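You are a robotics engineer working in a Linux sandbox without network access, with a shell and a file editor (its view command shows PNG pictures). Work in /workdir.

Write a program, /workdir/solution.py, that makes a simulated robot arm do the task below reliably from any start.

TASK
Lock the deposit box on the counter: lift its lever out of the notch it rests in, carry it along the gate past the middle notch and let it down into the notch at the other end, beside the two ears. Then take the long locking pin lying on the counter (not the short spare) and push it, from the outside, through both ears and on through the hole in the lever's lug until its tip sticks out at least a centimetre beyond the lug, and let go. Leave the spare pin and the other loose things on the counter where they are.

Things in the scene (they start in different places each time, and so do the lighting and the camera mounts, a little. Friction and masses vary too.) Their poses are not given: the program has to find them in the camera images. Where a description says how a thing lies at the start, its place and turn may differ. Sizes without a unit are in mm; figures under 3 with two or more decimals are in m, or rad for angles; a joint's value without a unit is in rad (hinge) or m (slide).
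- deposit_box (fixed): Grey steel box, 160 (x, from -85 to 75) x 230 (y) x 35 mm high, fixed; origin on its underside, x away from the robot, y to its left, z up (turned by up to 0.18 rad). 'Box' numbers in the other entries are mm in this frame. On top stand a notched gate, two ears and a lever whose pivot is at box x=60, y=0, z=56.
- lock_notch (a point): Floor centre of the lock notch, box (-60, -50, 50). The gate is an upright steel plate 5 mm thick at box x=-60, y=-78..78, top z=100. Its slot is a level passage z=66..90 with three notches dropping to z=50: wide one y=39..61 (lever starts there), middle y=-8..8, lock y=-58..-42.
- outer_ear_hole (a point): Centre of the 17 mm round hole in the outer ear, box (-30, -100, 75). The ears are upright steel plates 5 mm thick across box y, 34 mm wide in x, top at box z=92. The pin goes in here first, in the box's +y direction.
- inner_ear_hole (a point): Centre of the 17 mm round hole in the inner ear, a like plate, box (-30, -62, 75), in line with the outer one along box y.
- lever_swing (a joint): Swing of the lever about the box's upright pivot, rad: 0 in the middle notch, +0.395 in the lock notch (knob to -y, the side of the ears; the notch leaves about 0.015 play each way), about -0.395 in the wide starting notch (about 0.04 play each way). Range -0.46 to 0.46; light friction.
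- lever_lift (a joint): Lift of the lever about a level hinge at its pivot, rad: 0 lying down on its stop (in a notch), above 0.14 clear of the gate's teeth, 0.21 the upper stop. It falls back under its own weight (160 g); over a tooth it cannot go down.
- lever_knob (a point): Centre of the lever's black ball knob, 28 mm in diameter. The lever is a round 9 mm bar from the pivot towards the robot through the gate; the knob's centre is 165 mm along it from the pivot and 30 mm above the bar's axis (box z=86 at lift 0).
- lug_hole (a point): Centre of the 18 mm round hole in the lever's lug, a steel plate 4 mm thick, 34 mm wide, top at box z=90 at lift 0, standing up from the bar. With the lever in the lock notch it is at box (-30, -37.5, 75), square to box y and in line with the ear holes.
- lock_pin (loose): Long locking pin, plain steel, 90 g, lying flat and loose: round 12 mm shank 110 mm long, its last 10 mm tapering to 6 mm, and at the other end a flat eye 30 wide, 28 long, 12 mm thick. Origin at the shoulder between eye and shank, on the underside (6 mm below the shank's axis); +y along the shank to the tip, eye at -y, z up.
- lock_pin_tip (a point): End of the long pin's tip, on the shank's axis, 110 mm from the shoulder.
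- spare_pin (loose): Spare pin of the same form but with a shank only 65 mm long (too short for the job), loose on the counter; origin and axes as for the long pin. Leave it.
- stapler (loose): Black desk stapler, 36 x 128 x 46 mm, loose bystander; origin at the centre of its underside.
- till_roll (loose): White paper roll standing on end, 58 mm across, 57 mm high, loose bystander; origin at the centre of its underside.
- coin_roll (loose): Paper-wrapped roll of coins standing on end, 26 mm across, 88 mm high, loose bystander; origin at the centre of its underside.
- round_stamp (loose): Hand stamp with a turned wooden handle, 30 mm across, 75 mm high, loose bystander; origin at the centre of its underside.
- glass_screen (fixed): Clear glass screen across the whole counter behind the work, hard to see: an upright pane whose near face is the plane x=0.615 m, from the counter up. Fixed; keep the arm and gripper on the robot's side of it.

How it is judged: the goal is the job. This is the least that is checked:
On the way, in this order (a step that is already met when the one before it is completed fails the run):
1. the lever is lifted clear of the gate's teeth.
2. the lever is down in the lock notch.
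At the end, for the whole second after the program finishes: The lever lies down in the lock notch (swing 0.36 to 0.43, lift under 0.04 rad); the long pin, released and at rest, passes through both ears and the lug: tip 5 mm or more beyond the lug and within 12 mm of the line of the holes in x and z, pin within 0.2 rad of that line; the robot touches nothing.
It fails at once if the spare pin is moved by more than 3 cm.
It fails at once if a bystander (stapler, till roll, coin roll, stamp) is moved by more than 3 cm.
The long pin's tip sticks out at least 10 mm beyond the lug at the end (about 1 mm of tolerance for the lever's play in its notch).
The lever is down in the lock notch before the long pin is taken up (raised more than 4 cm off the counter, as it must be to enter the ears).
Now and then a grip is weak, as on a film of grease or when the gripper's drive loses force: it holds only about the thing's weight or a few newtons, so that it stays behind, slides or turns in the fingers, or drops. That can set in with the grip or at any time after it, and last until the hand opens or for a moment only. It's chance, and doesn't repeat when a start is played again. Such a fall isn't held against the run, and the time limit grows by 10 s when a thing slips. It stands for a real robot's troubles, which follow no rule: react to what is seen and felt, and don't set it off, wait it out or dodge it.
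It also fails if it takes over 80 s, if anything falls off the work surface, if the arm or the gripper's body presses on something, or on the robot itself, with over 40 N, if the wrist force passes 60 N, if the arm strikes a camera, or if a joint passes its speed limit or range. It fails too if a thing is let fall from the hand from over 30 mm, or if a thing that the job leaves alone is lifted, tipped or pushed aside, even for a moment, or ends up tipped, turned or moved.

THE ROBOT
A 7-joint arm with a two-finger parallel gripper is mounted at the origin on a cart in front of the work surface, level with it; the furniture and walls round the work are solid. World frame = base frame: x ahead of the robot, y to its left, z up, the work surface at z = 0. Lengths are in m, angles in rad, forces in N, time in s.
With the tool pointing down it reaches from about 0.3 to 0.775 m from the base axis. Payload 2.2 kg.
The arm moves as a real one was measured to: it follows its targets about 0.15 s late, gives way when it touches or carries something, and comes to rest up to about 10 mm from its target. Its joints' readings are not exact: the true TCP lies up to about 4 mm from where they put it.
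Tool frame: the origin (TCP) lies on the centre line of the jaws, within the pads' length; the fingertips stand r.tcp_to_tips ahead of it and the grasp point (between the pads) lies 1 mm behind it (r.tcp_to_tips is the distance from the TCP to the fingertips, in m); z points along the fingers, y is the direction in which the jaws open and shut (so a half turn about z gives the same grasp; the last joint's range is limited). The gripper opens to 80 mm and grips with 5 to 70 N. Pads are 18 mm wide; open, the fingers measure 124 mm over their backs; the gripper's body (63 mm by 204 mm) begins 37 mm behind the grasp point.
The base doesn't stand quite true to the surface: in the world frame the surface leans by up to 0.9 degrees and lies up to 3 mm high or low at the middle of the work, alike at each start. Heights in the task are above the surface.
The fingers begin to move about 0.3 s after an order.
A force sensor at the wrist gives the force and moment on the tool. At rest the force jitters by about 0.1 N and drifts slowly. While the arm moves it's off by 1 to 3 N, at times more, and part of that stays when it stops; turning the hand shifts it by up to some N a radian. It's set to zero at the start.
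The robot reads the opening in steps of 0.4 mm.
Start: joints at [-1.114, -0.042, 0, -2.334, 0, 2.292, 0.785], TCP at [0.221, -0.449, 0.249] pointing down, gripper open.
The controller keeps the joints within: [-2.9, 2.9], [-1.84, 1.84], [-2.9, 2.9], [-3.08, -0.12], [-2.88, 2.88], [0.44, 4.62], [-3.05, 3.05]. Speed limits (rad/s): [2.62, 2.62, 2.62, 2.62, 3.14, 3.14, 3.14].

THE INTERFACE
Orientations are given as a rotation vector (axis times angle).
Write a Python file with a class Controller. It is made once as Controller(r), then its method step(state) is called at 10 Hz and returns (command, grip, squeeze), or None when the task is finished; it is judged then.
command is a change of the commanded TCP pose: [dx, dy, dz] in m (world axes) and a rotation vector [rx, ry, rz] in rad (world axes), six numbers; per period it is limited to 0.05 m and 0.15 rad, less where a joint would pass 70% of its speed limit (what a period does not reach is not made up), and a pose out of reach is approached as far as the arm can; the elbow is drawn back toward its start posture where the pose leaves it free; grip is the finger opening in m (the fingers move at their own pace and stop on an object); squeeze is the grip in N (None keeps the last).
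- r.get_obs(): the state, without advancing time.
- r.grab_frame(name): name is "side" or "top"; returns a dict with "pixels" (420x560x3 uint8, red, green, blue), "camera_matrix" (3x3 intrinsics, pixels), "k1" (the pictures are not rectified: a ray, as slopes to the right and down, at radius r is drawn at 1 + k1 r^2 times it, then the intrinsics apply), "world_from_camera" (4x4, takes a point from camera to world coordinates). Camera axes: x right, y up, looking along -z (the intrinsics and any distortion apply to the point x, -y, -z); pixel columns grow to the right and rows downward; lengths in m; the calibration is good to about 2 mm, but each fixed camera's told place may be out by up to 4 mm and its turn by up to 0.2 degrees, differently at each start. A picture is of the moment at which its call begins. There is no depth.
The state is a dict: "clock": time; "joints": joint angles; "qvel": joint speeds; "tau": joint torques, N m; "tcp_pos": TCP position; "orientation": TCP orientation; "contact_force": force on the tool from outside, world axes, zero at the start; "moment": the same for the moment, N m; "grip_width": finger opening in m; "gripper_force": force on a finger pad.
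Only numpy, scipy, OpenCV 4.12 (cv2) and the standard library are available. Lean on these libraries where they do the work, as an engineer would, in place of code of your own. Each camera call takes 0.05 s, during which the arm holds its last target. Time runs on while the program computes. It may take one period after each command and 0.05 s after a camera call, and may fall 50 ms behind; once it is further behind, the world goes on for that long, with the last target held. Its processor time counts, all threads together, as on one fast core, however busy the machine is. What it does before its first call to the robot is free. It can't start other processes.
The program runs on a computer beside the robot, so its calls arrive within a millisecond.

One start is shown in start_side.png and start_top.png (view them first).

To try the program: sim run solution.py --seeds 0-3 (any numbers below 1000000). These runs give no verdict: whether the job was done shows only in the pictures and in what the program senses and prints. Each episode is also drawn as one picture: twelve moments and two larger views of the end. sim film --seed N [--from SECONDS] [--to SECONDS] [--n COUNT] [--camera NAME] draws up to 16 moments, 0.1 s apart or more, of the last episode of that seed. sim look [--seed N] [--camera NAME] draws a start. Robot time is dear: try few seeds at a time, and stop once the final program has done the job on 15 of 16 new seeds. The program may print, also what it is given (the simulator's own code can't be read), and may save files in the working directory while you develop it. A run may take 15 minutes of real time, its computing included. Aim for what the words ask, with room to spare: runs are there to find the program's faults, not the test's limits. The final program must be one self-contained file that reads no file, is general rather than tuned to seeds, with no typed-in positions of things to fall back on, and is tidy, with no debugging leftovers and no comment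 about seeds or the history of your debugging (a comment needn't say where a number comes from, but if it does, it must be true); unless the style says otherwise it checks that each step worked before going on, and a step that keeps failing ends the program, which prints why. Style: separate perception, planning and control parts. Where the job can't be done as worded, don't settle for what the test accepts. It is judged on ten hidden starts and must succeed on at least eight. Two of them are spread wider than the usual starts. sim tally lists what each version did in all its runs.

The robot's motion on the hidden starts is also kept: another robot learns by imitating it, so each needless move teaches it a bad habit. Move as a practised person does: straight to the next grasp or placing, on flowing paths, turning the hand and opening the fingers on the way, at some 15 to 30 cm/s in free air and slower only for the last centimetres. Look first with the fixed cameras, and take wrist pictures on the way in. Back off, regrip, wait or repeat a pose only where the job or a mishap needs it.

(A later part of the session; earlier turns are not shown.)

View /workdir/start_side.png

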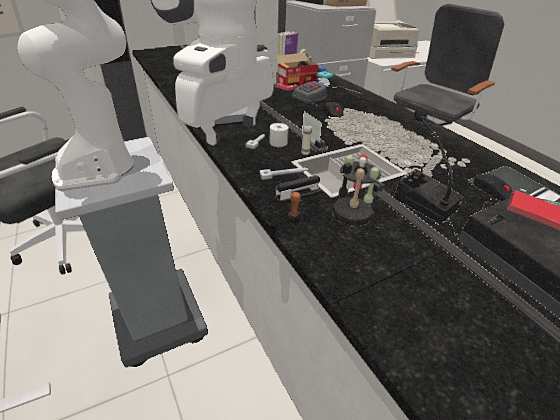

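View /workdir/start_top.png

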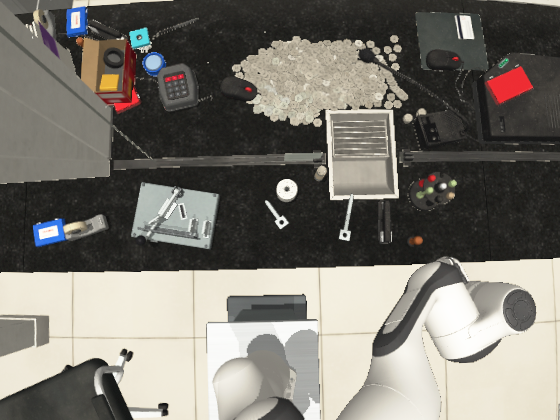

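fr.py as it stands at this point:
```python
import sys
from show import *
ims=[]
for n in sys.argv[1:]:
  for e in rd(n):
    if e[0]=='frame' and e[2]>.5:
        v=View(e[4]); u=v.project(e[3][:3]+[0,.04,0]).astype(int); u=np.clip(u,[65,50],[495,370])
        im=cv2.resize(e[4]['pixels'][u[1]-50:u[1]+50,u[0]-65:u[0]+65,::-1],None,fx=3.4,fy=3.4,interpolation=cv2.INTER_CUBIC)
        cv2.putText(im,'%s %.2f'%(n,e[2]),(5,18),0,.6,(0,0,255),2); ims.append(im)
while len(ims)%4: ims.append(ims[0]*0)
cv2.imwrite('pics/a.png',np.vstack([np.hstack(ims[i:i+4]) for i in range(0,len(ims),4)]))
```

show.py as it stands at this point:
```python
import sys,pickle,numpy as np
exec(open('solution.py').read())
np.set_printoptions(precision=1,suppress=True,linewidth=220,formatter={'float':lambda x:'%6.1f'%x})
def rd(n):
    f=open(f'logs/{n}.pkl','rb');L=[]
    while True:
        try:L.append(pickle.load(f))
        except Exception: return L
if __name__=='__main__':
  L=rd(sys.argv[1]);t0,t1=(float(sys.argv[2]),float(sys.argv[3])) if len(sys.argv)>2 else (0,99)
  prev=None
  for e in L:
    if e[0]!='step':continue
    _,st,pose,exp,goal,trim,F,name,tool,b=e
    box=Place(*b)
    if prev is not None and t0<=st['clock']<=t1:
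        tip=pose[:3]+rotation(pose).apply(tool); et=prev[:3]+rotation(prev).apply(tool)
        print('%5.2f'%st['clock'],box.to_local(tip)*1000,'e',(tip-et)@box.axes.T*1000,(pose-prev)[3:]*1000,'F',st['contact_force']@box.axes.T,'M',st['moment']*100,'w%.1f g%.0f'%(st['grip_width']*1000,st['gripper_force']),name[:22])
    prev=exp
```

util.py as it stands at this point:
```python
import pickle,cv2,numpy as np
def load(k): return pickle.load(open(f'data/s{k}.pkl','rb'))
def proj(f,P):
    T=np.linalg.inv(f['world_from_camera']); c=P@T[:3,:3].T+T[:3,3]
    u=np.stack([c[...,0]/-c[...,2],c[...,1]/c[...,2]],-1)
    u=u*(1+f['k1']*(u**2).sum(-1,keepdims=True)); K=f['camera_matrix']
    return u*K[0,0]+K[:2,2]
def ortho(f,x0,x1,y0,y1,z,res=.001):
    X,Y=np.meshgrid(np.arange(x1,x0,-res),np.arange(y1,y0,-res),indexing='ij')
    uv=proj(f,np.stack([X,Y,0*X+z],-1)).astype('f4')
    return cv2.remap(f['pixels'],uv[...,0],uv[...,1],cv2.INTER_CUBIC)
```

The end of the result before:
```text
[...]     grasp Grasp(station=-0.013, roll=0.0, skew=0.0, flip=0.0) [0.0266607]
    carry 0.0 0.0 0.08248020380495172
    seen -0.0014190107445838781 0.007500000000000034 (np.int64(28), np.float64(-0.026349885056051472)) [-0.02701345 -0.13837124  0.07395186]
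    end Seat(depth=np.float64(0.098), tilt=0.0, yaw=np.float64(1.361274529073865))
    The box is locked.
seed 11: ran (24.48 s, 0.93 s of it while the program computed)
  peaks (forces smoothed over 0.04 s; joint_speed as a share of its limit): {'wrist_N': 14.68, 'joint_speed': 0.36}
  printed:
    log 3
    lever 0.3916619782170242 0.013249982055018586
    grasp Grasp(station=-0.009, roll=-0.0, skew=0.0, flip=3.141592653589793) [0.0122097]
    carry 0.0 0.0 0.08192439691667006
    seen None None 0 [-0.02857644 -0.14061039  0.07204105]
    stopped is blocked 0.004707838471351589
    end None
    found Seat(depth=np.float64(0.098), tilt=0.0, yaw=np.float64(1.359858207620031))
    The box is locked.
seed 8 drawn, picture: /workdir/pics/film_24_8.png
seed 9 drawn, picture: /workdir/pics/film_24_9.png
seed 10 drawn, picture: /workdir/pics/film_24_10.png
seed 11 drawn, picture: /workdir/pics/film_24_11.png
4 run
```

```bash
cd /workdir; python3 fr.py 4 5 2 3
```

View /workdir/pics/a.png

View /workdir/pics/film_24_9.png

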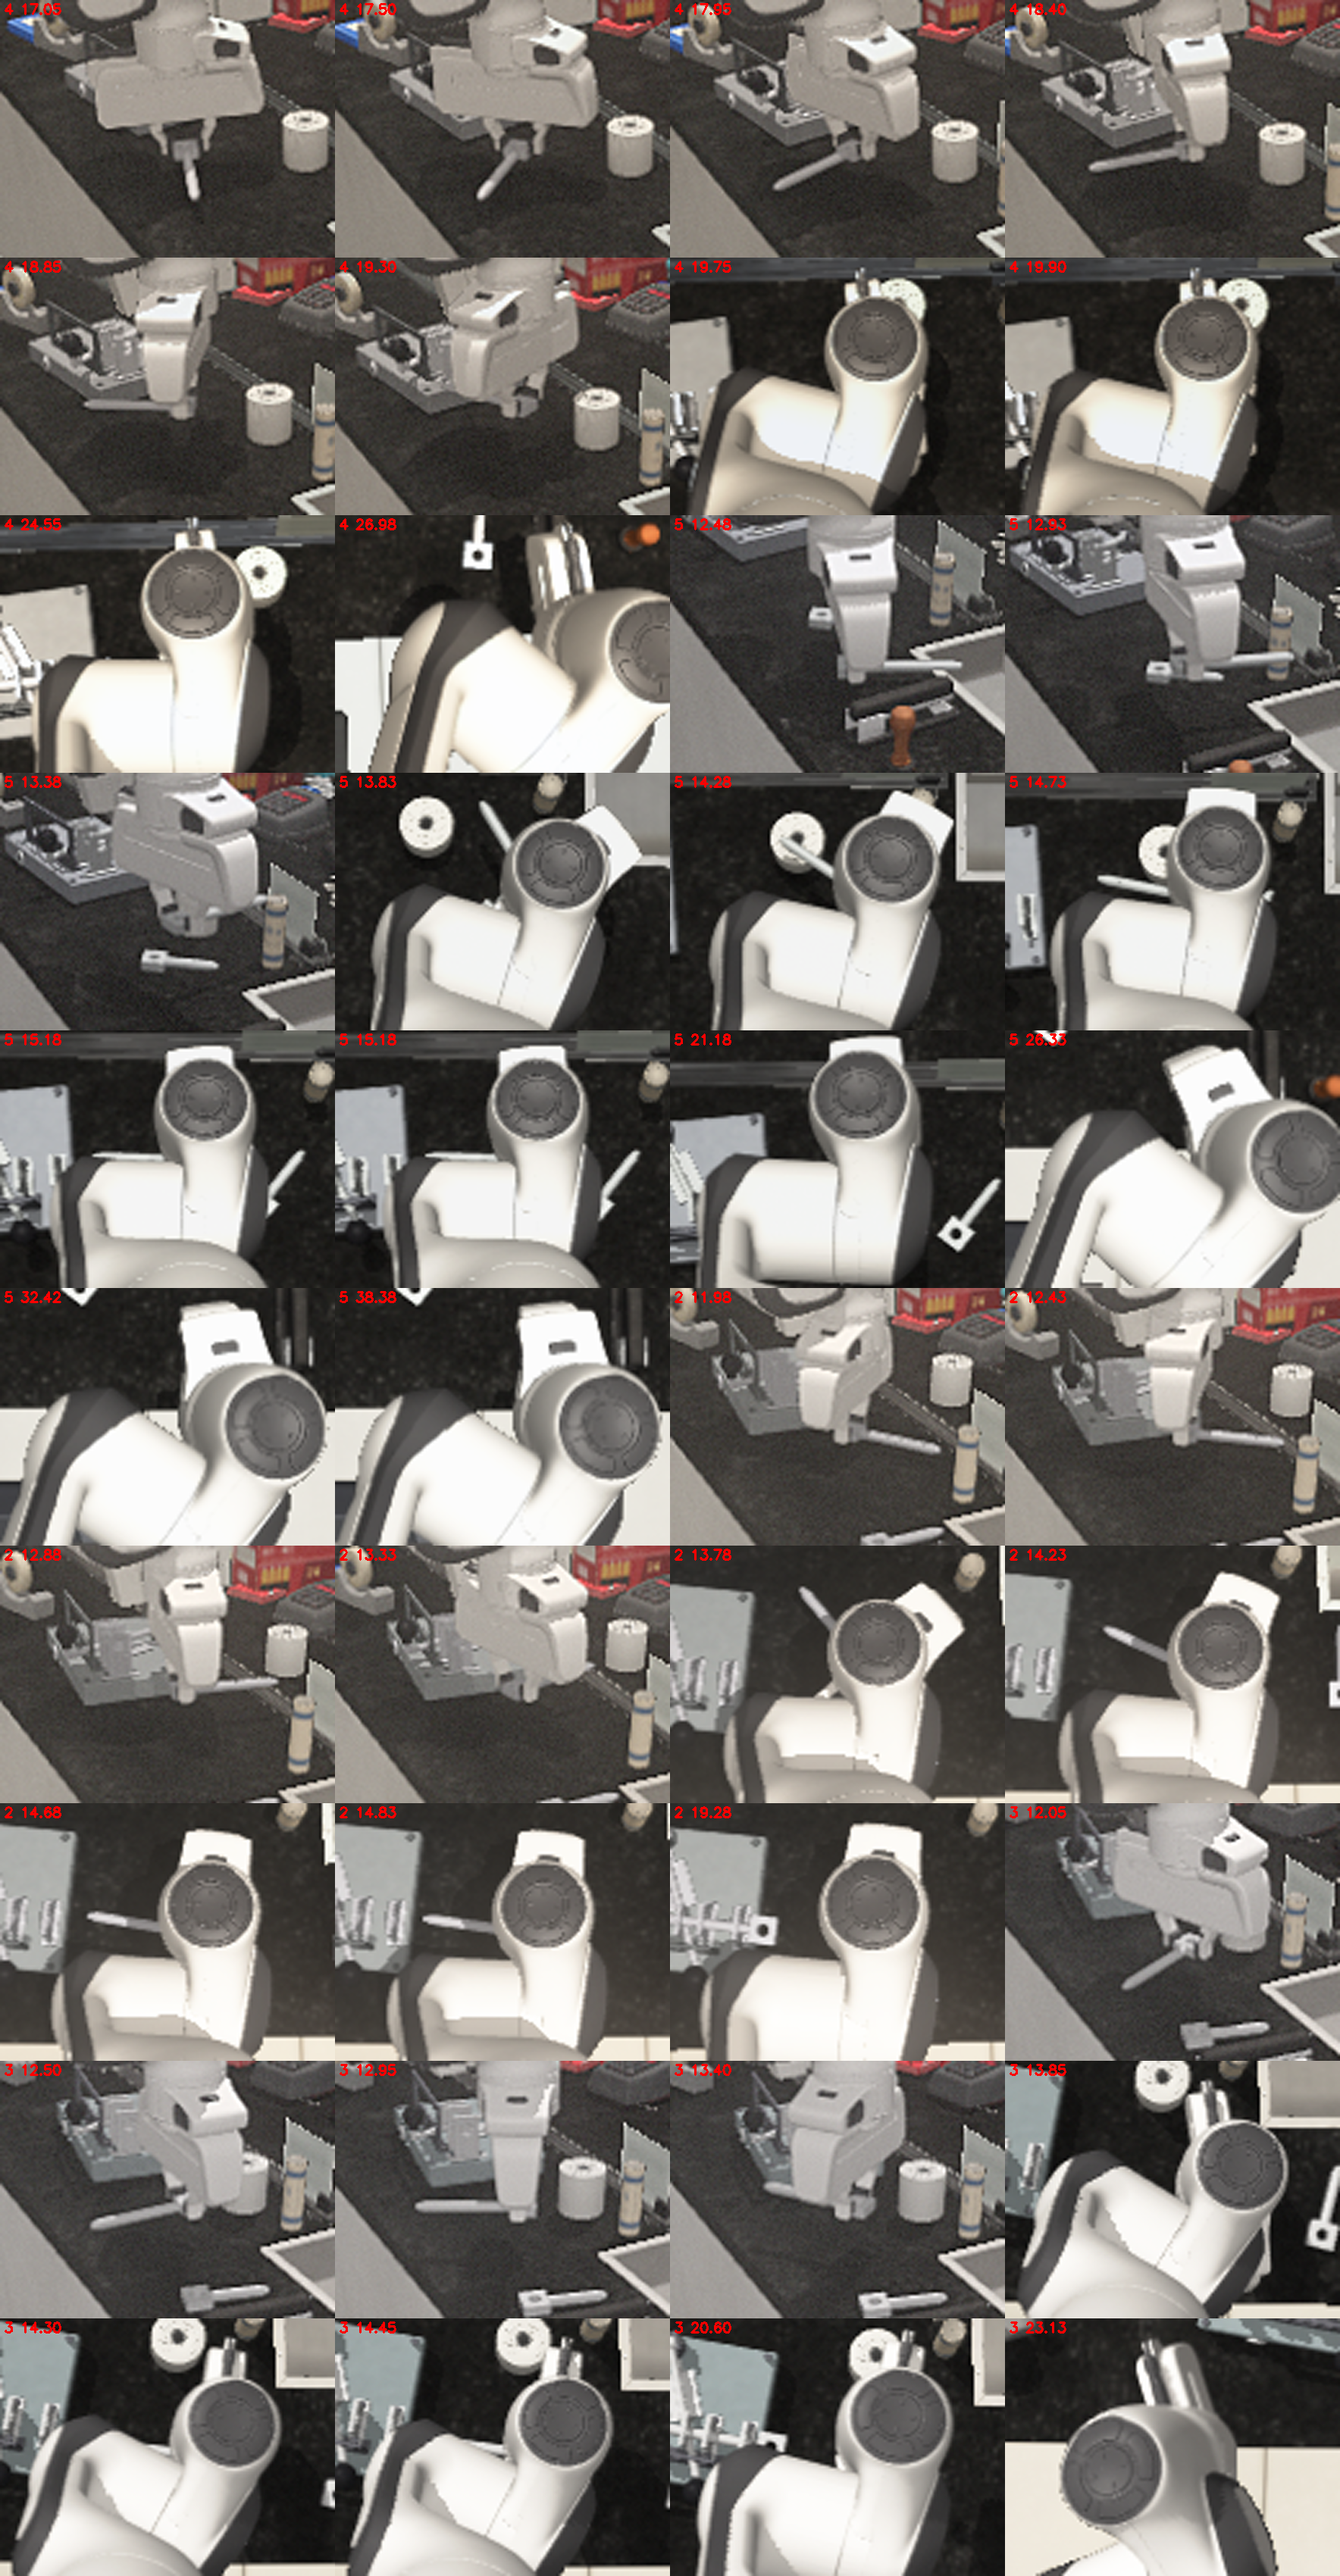

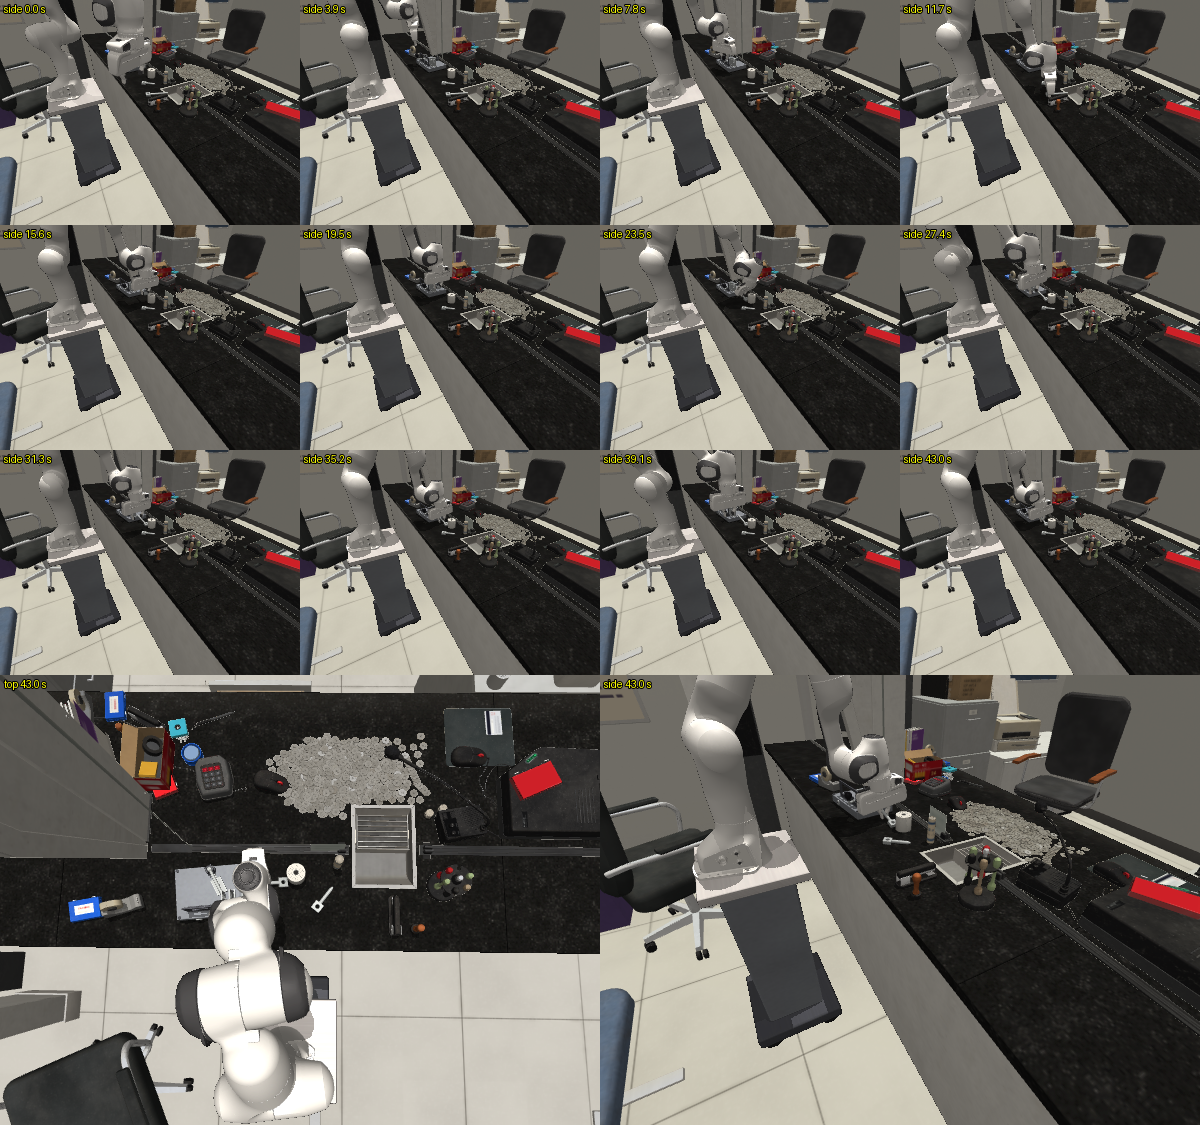

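```bash
cd /workdir; python3 show.py 5 15.2 17.9 | cut -c1-170;  python3 show.py 5 21 25 | cut -c1-170 | awk 'NR%2'; python3 show.py 5 28.8 30.2| cut -c1-170
cat > t5.py <<'E'
from show import *
from util import load
np.set_printoptions(precision=2,formatter={'float':lambda x:'%6.2f'%x})
def disc(view,pose,H,Rr):
    turn=rotation(pose);c=pose[:3]+turn.apply([0,0,-H]);a=np.arange(48)*np.pi/24
    n=turn.apply(np.c_[np.cos(a),np.sin(a),0*a]);sh=np.zeros(3)
    for reach in (.012,.006,.004):
        off,con=edge_offsets(view,c+sh+Rr*n,-n,reach);w=np.clip((con-15)/35,0,1)
        A=np.c_[-n[:,:2],np.ones(48)];x=least_squares(lambda v:w*(A@v-off),np.zeros(3),loss='soft_l1',f_scale=.0005).x
        sh[:2]+=x[:2]
    return np.r_[sh[:2],x[2],np.median(abs(A@x-off))]*1000,(w>.5).mean()
for H in (.29,.30):
  print(H)
  for n in (1,4,5,2,3):
    for e in rd(n):
        if e[0]=='frame' and e[1]=='top': print(n,'%5.1f'%e[2],e[3],*disc(View(e[4]),e[3],H,.034))
E
python3 t5.py
```

```text
15.38 [ -32.2 -140.4   76.3] e [  -2.3    1.2    1.1] [   0.0   -9.9   10.0] F [  -1.9    0.6   -1.7] M [  -9.3    5.6   -3.0] w30.2 g57 bring_pin/insert/push/
15.48 [ -30.9 -140.9   76.4] e [  -0.9   -4.6    1.4] [  -2.1   -8.1    4.7] F [  -2.0    0.2   -0.9] M [ -16.9    4.6   -3.0] w30.2 g57 bring_pin/insert/push/
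15.58 [ -29.1 -138.2   76.5] e [   0.9   -6.2    1.5] [  -3.4   -6.3   -0.5] F [  -2.1    0.5   -0.5] M [ -17.8    4.4   -3.6] w30.2 g57 bring_pin/insert/push/
15.68 [ -27.4 -131.4   76.5] e [   2.6   -3.3    1.5] [  -3.4   -5.3   -3.1] F [  -1.9    1.1   -0.7] M [ -11.3    5.2   -3.4] w30.2 g57 bring_pin/insert/push/
15.78 [ -26.6 -123.7   76.2] e [   3.4    0.5    1.2] [  -2.5   -4.4   -2.6] F [  -2.3    0.9   -0.3] M [  -4.7    4.1   -3.8] w30.2 g57 bring_pin/insert/push/
15.88 [ -27.1 -117.9   75.2] e [   2.9    2.4    0.2] [  -1.8   -3.4   -0.5] F [  -1.8    0.7   -1.1] M [  -3.9    5.4   -2.9] w30.2 g57 bring_pin/insert/push/
15.98 [ -28.1 -114.6   74.1] e [   1.9    1.8   -0.9] [  -1.4   -2.2    1.5] F [  -1.4    1.3   -1.3] M [  -7.3    6.0   -3.4] w30.2 g57 bring_pin/insert/push/
16.08 [ -28.9 -112.5   73.2] e [   1.1   -0.1   -1.8] [  -1.2   -1.1    2.4] F [  -2.1    1.2   -1.1] M [  -9.6    6.8   -3.0] w30.2 g57 bring_pin/insert/push/
16.18 [ -29.1 -109.9   72.6] e [   0.9   -1.4   -2.4] [  -0.4   -0.2    2.5] F [  -2.2    0.8   -1.4] M [ -11.2    6.2   -3.0] w30.2 g57 bring_pin/insert/push/
16.28 [ -29.1 -106.2   72.4] e [   0.9   -1.6   -2.6] [   1.0    0.4    2.4] F [  -1.7    0.7   -1.1] M [ -10.4    5.3   -3.7] w30.2 g57 bring_pin/insert/push/
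16.38 [ -29.0 -103.0   72.7] e [   1.0   -2.3   -2.3] [   1.1    1.9    2.0] F [  -1.5   -2.1   -0.8] M [ -76.3    5.3   -0.6] w30.2 g57 bring_pin/insert/push/
16.48 [ -29.1 -102.9   73.3] e [   0.9   -6.1   -1.7] [  -0.6    4.4    1.0] F [  -2.3   -5.6   -0.9] M [-151.0    2.9   -5.3] w30.2 g57 bring_pin/insert/push/
16.58 [ -29.2 -102.5   74.0] e [   0.8   -9.9   -1.0] [  -2.9    6.7    0.0] F [  -2.1   -9.3   -1.4] M [-235.3    0.0   -6.8] w30.2 g57 bring_pin/insert/follo
16.68 [ -29.2 -102.4   74.5] e [  -0.0    0.5    0.4] [  -3.1    2.5   -0.6] F [  -2.4   -8.3   -1.3] M [-216.0   -3.3  -11.3] w30.2 g57 bring_pin/insert/follo
16.78 [ -29.4 -104.3   74.3] e [  -0.1    0.3    0.1] [  -5.0    4.7   -0.2] F [  -2.4    1.6   -0.8] M [   4.1    5.1   -1.8] w30.2 g57 bring_pin/insert/follo
16.88 [ -30.0 -110.7   73.9] e [  -0.6   -3.2   -0.5] [  -7.1    7.9    0.5] F [  -1.6    0.5   -1.3] M [  -7.7    5.9   -3.0] w30.2 g57 bring_pin/insert/follo
16.98 [ -30.8 -117.1   73.9] e [  -1.1   -5.7   -0.7] [  -8.2    8.8    1.0] F [  -1.8   -0.7   -2.1] M [ -20.5    5.0   -4.1] w30.2 g57 bring_pin/insert/push/
17.08 [ -31.4 -117.5   74.3] e [  -2.0   -3.4   -0.5] [  -4.2    7.0    0.8] F [  -1.5    0.1   -1.2] M [ -13.3    5.6   -2.6] w30.2 g57 bring_pin/insert/push/
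17.18 [ -31.4 -113.7   74.7] e [  -3.0    1.0   -0.2] [  -0.5    4.6    0.5] F [  -1.9    0.2   -0.7] M [ -11.7    7.0   -2.4] w30.2 g57 bring_pin/insert/push/
17.28 [ -30.4 -108.1   75.2] e [  -3.8    5.1    0.2] [   3.5    1.0   -0.6] F [  -1.6    0.5   -1.4] M [  -3.9    5.9   -2.8] w30.2 g57 bring_pin/insert/push/
17.38 [ -29.1 -104.8   75.4] e [  -4.1    5.5    0.4] [   3.6   -2.0   -1.5] F [  -1.9    1.0   -1.4] M [  -4.1    4.5   -3.7] w30.2 g57 bring_pin/insert/push/
17.48 [ -28.6 -104.2   75.4] e [  -4.4    2.7    0.4] [   1.9   -3.3   -1.5] F [  -2.0    0.8   -0.8] M [ -10.2    7.4   -3.3] w30.2 g57 bring_pin/insert/push/
17.58 [ -27.7 -103.7   75.7] e [  -3.7   -0.3    0.7] [   2.3   -3.6   -2.8] F [  -1.8    0.2   -0.7] M [ -13.3    7.1   -3.5] w30.2 g57 bring_pin/insert/push/
17.68 [ -26.6 -102.2   76.1] e [  -2.6   -2.4    1.1] [   5.0   -3.4   -4.8] F [  -1.5   -0.5   -1.0] M [ -20.4    2.6   -5.8] w30.2 g57 bring_pin/insert/push/
17.78 [ -25.1  -97.9   76.4] e [  -1.1   -1.7    1.4] [   6.0   -3.5   -6.2] F [  -0.7   -0.6   -0.6] M [ -23.2  -15.3  -14.6] w30.2 g57 bring_pin/insert/push/
17.88 [ -23.2  -92.6   76.6] e [   0.8   -0.2    1.6] [   3.1   -3.3   -7.5] F [  -0.3    0.3   -1.3] M [ -15.8  -18.9  -16.4] w30.2 g57 bring_pin/insert/push/
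21.08 [ -14.5 -235.0  146.3] e [   1.6    0.7   -1.6] [ -11.9    8.4  -11.1] F [  -1.3    1.1    1.0] M [  -0.5    7.0   -3.1] w48.0 g0 bring_pin/release/hold
21.33 [ -13.4 -248.7  151.8] e [   2.7   -1.2    3.0] [  -6.2    6.4  -10.4] F [  -1.9    0.2   -0.1] M [  -7.0    4.3   -3.0] w48.0 g0 push_further/travel/fo
21.53 [ -16.6 -243.7  146.7] e [  -1.0    1.9    2.0] [  -2.7    6.6    1.2] F [  -2.2    0.4    0.2] M [ -10.3    1.0   -4.2] w48.0 g0 push_further/travel/fo
21.73 [ -19.6 -232.7  130.5] e [  -5.7    2.3   -0.9] [  -9.1   10.0   14.3] F [  -1.9    0.8   -0.0] M [ -19.7    4.1   -4.6] w48.0 g0 push_further/travel/fo
21.93 [ -19.2 -216.0  105.8] e [  -8.2    0.9   -3.0] [ -17.6   24.4   15.9] F [  -2.4    1.8    0.7] M [ -33.6   -1.0   -4.1] w48.0 g0 push_further/travel/fo
22.13 [ -17.5 -199.8   80.0] e [  -9.6   -2.3   -4.6] [ -21.4   29.2   26.2] F [  -2.2    0.2    0.3] M [ -50.4  -11.6   -2.6] w48.0 g0 push_further/travel/fo
22.33 [ -11.7 -189.8   67.3] e [  -5.8   -5.0   -0.5] [ -15.5   22.7   19.7] F [  -3.4    1.0    0.3] M [ -60.7  -20.0   -4.6] w48.0 g0 push_further/travel/fo
22.53 [  -8.4 -183.3   52.8] e [  -3.4   -4.1   -1.0] [  -5.4   17.1    9.6] F [  -1.8    1.1    0.5] M [ -67.3  -21.9   -3.4] w48.0 g0 push_further/travel/fo
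22.73 [  -5.3 -180.7   41.3] e [  -0.3   -2.6   -0.1] [   0.1    5.7    5.3] F [  -2.3   -0.2   -0.2] M [ -73.7  -24.8   -5.0] w48.0 g0 push_further/close/hol
22.93 [  -4.0 -177.0   38.0] e [   0.9    1.0    2.4] [   2.6   -3.5    3.0] F [  -2.3    1.1   -0.5] M [ -71.5  -24.6   -5.4] w48.0 g0 push_further/close/hol
23.13 [  -4.5 -176.9   37.0] e [   0.5    1.1    2.1] [   1.0   -5.9    3.7] F [  -2.5   -0.5    0.8] M [ -70.4  -23.6   -4.1] w42.0 g0 push_further/close/hol
23.33 [  -5.0 -178.8   32.8] e [  -0.0   -0.8   -2.1] [  -2.6   -3.9    3.4] F [  -0.9    0.4    2.3] M [ -40.9  -33.0  -15.4] w22.3 g1 push_further/close/hol
23.53 [  -2.3 -178.5   33.3] e [   2.7   -0.5   -1.7] [   0.4    3.5   -6.4] F [   2.3    0.1   -0.0] M [ -75.6  -82.9  -58.2] w9.1 g50 push_further/close/hol
23.73 [  -1.8 -178.4   33.4] e [   3.2   -0.4   -1.6] [   1.0    4.8   -8.3] F [   0.8    0.1   -1.0] M [ -78.5  -73.3  -50.9] w9.1 g51 find_pin/open/hold/fol
23.93 [  -2.1 -178.5   33.4] e [   2.8   -0.4   -1.6] [   0.2    3.5   -8.3] F [   1.4   -0.1   -1.2] M [ -81.9  -80.4  -55.3] w9.1 g51 find_pin/open/hold/fol
24.13 [  -6.0 -177.2   31.6] e [  -1.0    0.8   -4.0] [  -2.2   -1.2   -1.7] F [  -3.0    0.4   -0.5] M [ -75.4  -18.2   -0.9] w24.6 g0 find_pin/travel/follow
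24.33 [  -4.2 -176.2   44.0] e [   1.9    3.1    0.1] [   7.9   -9.5   -9.6] F [  -1.2    1.2   -0.2] M [ -67.0  -25.2   -6.1] w44.6 g0 find_pin/travel/follow
24.53 [ -11.6 -190.9   65.0] e [   2.1   -2.5    3.4] [   4.1  -11.9  -13.5] F [  -0.8    0.9   -0.8] M [ -64.0  -27.3   -8.4] w48.0 g0 find_pin/travel/follow
24.73 [ -32.4 -222.2   74.9] e [   1.1  -10.6   -3.1] [  -8.5  -17.9   -1.5] F [  -0.6    2.3   -0.6] M [ -66.7  -22.3   -4.8] w48.0 g0 find_pin/travel/follow
24.93 [ -59.7 -259.5   95.9] e [   3.9  -12.6   -1.1] [ -11.7  -23.5    1.7] F [  -2.6    0.2   -1.3] M [ -60.5  -19.2   -4.8] w48.0 g0 find_pin/travel/follow
28.82 [  -1.0 -149.0   17.8] e [  -2.6   -1.6    0.6] [  -4.2   -6.9    8.5] F [  -2.4    0.1   -0.1] M [  -9.0   22.1   -3.6] w32.1 g0 bring_pin/close/hold/f
28.92 [   2.0 -147.5   14.3] e [   0.2   -0.5    0.7] [  -5.7   -4.5    5.3] F [  -2.5   -0.1   -0.8] M [  -7.3   20.9   -3.6] w32.1 g0 bring_pin/close/hold/f
29.02 [   4.2 -146.4   12.6] e [   2.3    0.5    0.9] [  -4.9   -1.7    1.9] F [  -2.2    0.7    0.2] M [  -7.8   21.5   -3.8] w32.1 g0 bring_pin/close/hold/f
29.12 [   5.0 -146.0   12.1] e [   3.1    0.9    1.0] [  -2.5    0.8   -0.4] F [  -2.0    0.6   -0.2] M [  -8.2   24.2   -3.5] w32.1 g0 bring_pin/close/hold/f
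29.22 [   4.8 -146.0   11.4] e [   2.9    0.9    0.3] [  -1.6    2.4   -0.6] F [  -2.0    0.6   -0.3] M [  -7.4   23.1   -3.8] w25.7 g0 bring_pin/close/hold/f
29.32 [   1.9 -146.3   10.2] e [   0.0    0.6   -0.9] [  -1.7    2.7    3.6] F [ -10.7    0.1    9.6] M [ -24.6  199.9   -3.1] w16.3 g5 bring_pin/close/hold/f
29.42 [  -2.5 -146.7    9.7] e [  -4.4    0.2   -1.4] [  -1.8    2.7    9.5] F [  -8.7    0.9    6.1] M [ -28.2  164.4   -2.9] w6.4 g3 bring_pin/close/hold/f
29.52 [  -1.1 -146.8   10.2] e [  -3.0    0.1   -0.9] [  -2.2    2.6    2.2] F [  -1.9    0.7   -0.4] M [  -7.5   24.0   -3.2] w0.8 g0 bring_pin/close/hold/f
29.62 [   1.9 -146.9   11.3] e [   0.0   -0.0    0.2] [  -2.7    2.7   -5.8] F [  -1.3   -0.0   -0.2] M [  -5.2   22.9   -4.1] w0.4 g0 bring_pin/close/hold/f
29.72 [   3.9 -146.8   11.8] e [   2.1    0.1    0.7] [  -2.7    2.7   -8.9] F [  -2.1    0.7   -0.6] M [  -1.3   24.6   -3.8] w0.4 g0 find_pin/open/hold/fol
29.82 [   4.5 -146.8   11.4] e [   2.6    0.1    0.4] [  -2.7    2.7   -9.0] F [  -1.9    1.0   -0.5] M [  -0.1   25.3   -3.1] w0.4 g0 find_pin/open/hold/fol
29.92 [   4.0 -146.8   10.8] e [   2.1    0.1   -0.3] [  -2.5    2.7   -7.7] F [  -2.1    1.2    0.1] M [  -6.8   25.5   -4.0] w0.4 g0 find_pin/open/hold/fol
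30.02 [   3.8 -146.8   10.4] e [   1.9    0.1   -0.7] [  -1.0    2.8   -7.0] F [  -1.7    0.8   -0.2] M [  -8.1   24.2   -3.8] w0.4 g0 find_pin/open/hold/fol
30.12 [   3.7 -146.8   10.3] e [   1.9    0.1   -0.8] [   0.9    3.0   -6.8] F [  -1.8    0.4   -0.2] M [  -8.3   24.5   -3.6] w6.8 g0 find_pin/travel/follow
0.29
1   0.0 [  0.22  -0.45   0.25  -1.11  -0.00  -0.01] [  1.91   5.40   1.56   1.13] 0.9791666666666666
1  16.6 [  0.42  -0.06   0.08   1.48  -0.01  -0.01] [ -0.65   1.85   0.54   0.28] 1.0
1  28.7 [  0.43  -0.03   0.15   1.48   0.00   0.00] [ -0.98   1.47   0.70   0.21] 1.0
4   0.0 [  0.22  -0.45   0.25  -1.11  -0.00  -0.01] [  1.31   3.88   1.77   1.17] 0.9583333333333334
4  19.8 [  0.47  -0.03   0.08  -1.42   0.00   0.00] [ -2.43  -0.48   0.91   0.20] 1.0
4  19.9 [  0.47  -0.02   0.08  -1.45   0.00  -0.00] [ -2.50  -0.09   0.89   0.27] 1.0
4  24.6 [  0.47  -0.00   0.15  -1.48   0.00   0.01] [ -2.61  -0.25   1.05   0.20] 1.0
4  27.0 [  0.29  -0.31   0.21  -1.48  -0.00   0.00] [  0.11   2.30   0.85   0.55] 0.9375
5   0.0 [  0.22  -0.45   0.25  -1.11  -0.00  -0.01] [  6.05   7.36   1.77   1.10] 0.9791666666666666
5  13.8 [  0.44  -0.15   0.11   0.66  -0.00  -0.04] [  3.14   3.02   0.93   0.25] 1.0
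5  14.3 [  0.46  -0.11   0.11   1.09   0.00  -0.02] [  3.11   2.79   0.86   0.33] 1.0
5  14.7 [  0.48  -0.08   0.10   1.50  -0.01  -0.01] [  2.95   2.74   0.97   0.35] 1.0
5  15.2 [  0.48  -0.04   0.08   1.66  -0.02   0.02] [  2.76   2.47   1.07   0.26] 1.0
5  15.2 [  0.48  -0.04   0.08   1.66  -0.02   0.02] [  2.92   4.42   1.04   0.28] 1.0
5  21.2 [  0.50  -0.02   0.15   1.66   0.01  -0.01] [  2.69   2.41   1.18   0.29] 1.0
5  26.3 [  0.29  -0.25   0.21   1.98  -0.02   0.00] [  4.81   4.93   0.77   0.44] 0.9166666666666666
5  32.4 [  0.30  -0.22   0.21   1.74   0.00  -0.01] [  4.86   4.70   0.65   0.47] 1.0
5  38.4 [  0.30  -0.22   0.21   1.69   0.00  -0.01] [  4.88   4.70   0.61   0.39] 1.0
2   0.0 [  0.22  -0.45   0.25  -1.11  -0.00  -0.01] [  2.41   5.98   1.71   1.00] 0.9375
2  13.8 [  0.43  -0.06   0.07   0.70  -0.00   0.00] [ -1.55   1.30   0.80   0.26] 0.9791666666666666
2  14.2 [  0.42  -0.08   0.08   1.14  -0.00   0.00] [ -1.31   1.63   0.71   0.26] 1.0
2  14.7 [  0.41  -0.07   0.08   1.41  -0.01   0.01] [ -1.34   1.43   0.73   0.26] 1.0
2  14.8 [  0.41  -0.06   0.08   1.43  -0.01   0.01] [ -1.23   1.34   0.73   0.28] 1.0
2  19.3 [  0.41  -0.05   0.15   1.43   0.01   0.00] [ -1.17   0.75   0.66   0.21] 1.0
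3   0.0 [  0.22  -0.45   0.25  -1.11  -0.00  -0.01] [ -1.52   4.85   1.71   1.07] 0.9791666666666666
3  13.8 [  0.41  -0.15   0.07  -1.44  -0.01  -0.01] [ -5.83   1.89   0.97   0.37] 0.9791666666666666
3  14.3 [  0.41  -0.13   0.08  -1.70  -0.01  -0.00] [ -6.17   0.63   1.09   0.29] 1.0
3  14.4 [  0.42  -0.12   0.08  -1.72  -0.01  -0.00] [ -6.02   1.30   0.98   0.22] 1.0
3  20.6 [  0.42  -0.10   0.15  -1.76  -0.00  -0.00] [ -5.71   2.06   1.06   0.27] 1.0
3  23.1 [  0.29   0.19   0.21  -1.22  -0.00   0.01] [ -4.38  -3.00   0.50   0.73] 0.9375
0.3
1   0.0 [  0.22  -0.45   0.25  -1.11  -0.00  -0.01] [  3.59  11.03   1.87   0.95] 0.9375
1  16.6 [  0.42  -0.06   0.08   1.48  -0.01  -0.01] [ -1.58   1.91   0.95   0.29] 1.0
1  28.7 [  0.43  -0.03   0.15   1.48   0.00   0.00] [ -2.21   0.93   1.15   0.21] 1.0
4   0.0 [  0.22  -0.45   0.25  -1.11  -0.00  -0.01] [  2.53   9.94   1.98   1.01] 0.8541666666666666
4  19.8 [  0.47  -0.03   0.08  -1.42   0.00   0.00] [ -4.19  -0.61   1.27   0.22] 1.0
4  19.9 [  0.47  -0.02   0.08  -1.45   0.00  -0.00] [ -4.35  -0.31   1.29   0.27] 1.0
4  24.6 [  0.47  -0.00   0.15  -1.48   0.00   0.01] [ -4.48  -0.77   1.50   0.20] 1.0
4  27.0 [  0.29  -0.31   0.21  -1.48  -0.00   0.00] [  0.50   5.98   1.31   0.52] 0.9375
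5   0.0 [  0.22  -0.45   0.25  -1.11  -0.00  -0.01] [  7.14  13.06   2.01   1.01] 0.9166666666666666
5  13.8 [  0.44  -0.15   0.11   0.66  -0.00  -0.04] [  1.85   3.70   1.34   0.24] 1.0
5  14.3 [  0.46  -0.11   0.11   1.09   0.00  -0.02] [  1.53   3.30   1.27   0.31] 1.0
5  14.7 [  0.48  -0.08   0.10   1.50  -0.01  -0.01] [  1.04   3.07   1.37   0.34] 1.0
5  15.2 [  0.48  -0.04   0.08   1.66  -0.02   0.02] [  0.49   2.41   1.46   0.25] 1.0
5  15.2 [  0.48  -0.04   0.08   1.66  -0.02   0.02] [  0.65   4.34   1.43   0.26] 1.0
5  21.2 [  0.50  -0.02   0.15   1.66   0.01  -0.01] [  0.45   1.75   1.59   0.28] 1.0
5  26.3 [  0.29  -0.25   0.21   1.98  -0.02   0.00] [  4.93   7.74   1.23   0.43] 0.9166666666666666
5  32.4 [  0.30  -0.22   0.21   1.74   0.00  -0.01] [  5.23   6.86   1.12   0.46] 1.0
5  38.4 [  0.30  -0.22   0.21   1.69   0.00  -0.01] [  5.25   6.85   1.08   0.38] 1.0
2   0.0 [  0.22  -0.45   0.25  -1.11  -0.00  -0.01] [  3.85  11.49   1.85   0.79] 0.8541666666666666
2  13.8 [  0.43  -0.06   0.07   0.70  -0.00   0.00] [ -2.78   1.42   1.20   0.26] 0.9791666666666666
2  14.2 [  0.42  -0.08   0.08   1.14  -0.00   0.00] [ -2.39   2.00   1.10   0.25] 1.0
2  14.7 [  0.41  -0.07   0.08   1.41  -0.01   0.01] [ -2.40   1.68   1.13   0.26] 1.0
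2  14.8 [  0.41  -0.06   0.08   1.43  -0.01   0.01] [ -2.28   1.46   1.12   0.27] 1.0
2  19.3 [  0.41  -0.05   0.15   1.43   0.01   0.00] [ -2.27   0.59   1.10   0.21] 1.0
3   0.0 [  0.22  -0.45   0.25  -1.11  -0.00  -0.01] [ -0.14  10.69   1.83   0.89] 0.875
3  13.8 [  0.41  -0.15   0.07  -1.44  -0.01  -0.01] [ -6.91   2.89   1.33   0.36] 0.9791666666666666
3  14.3 [  0.41  -0.13   0.08  -1.70  -0.01  -0.00] [ -7.35   1.49   1.49   0.27] 1.0
3  14.4 [  0.42  -0.12   0.08  -1.72  -0.01  -0.00] [ -7.21   2.03   1.38   0.20] 1.0
3  20.6 [  0.42  -0.10   0.15  -1.76  -0.00  -0.00] [ -7.07   2.69   1.51   0.25] 1.0
3  23.1 [  0.29   0.19   0.21  -1.22  -0.00   0.01] [ -3.79  -6.46   0.94   0.77] 0.9375
```

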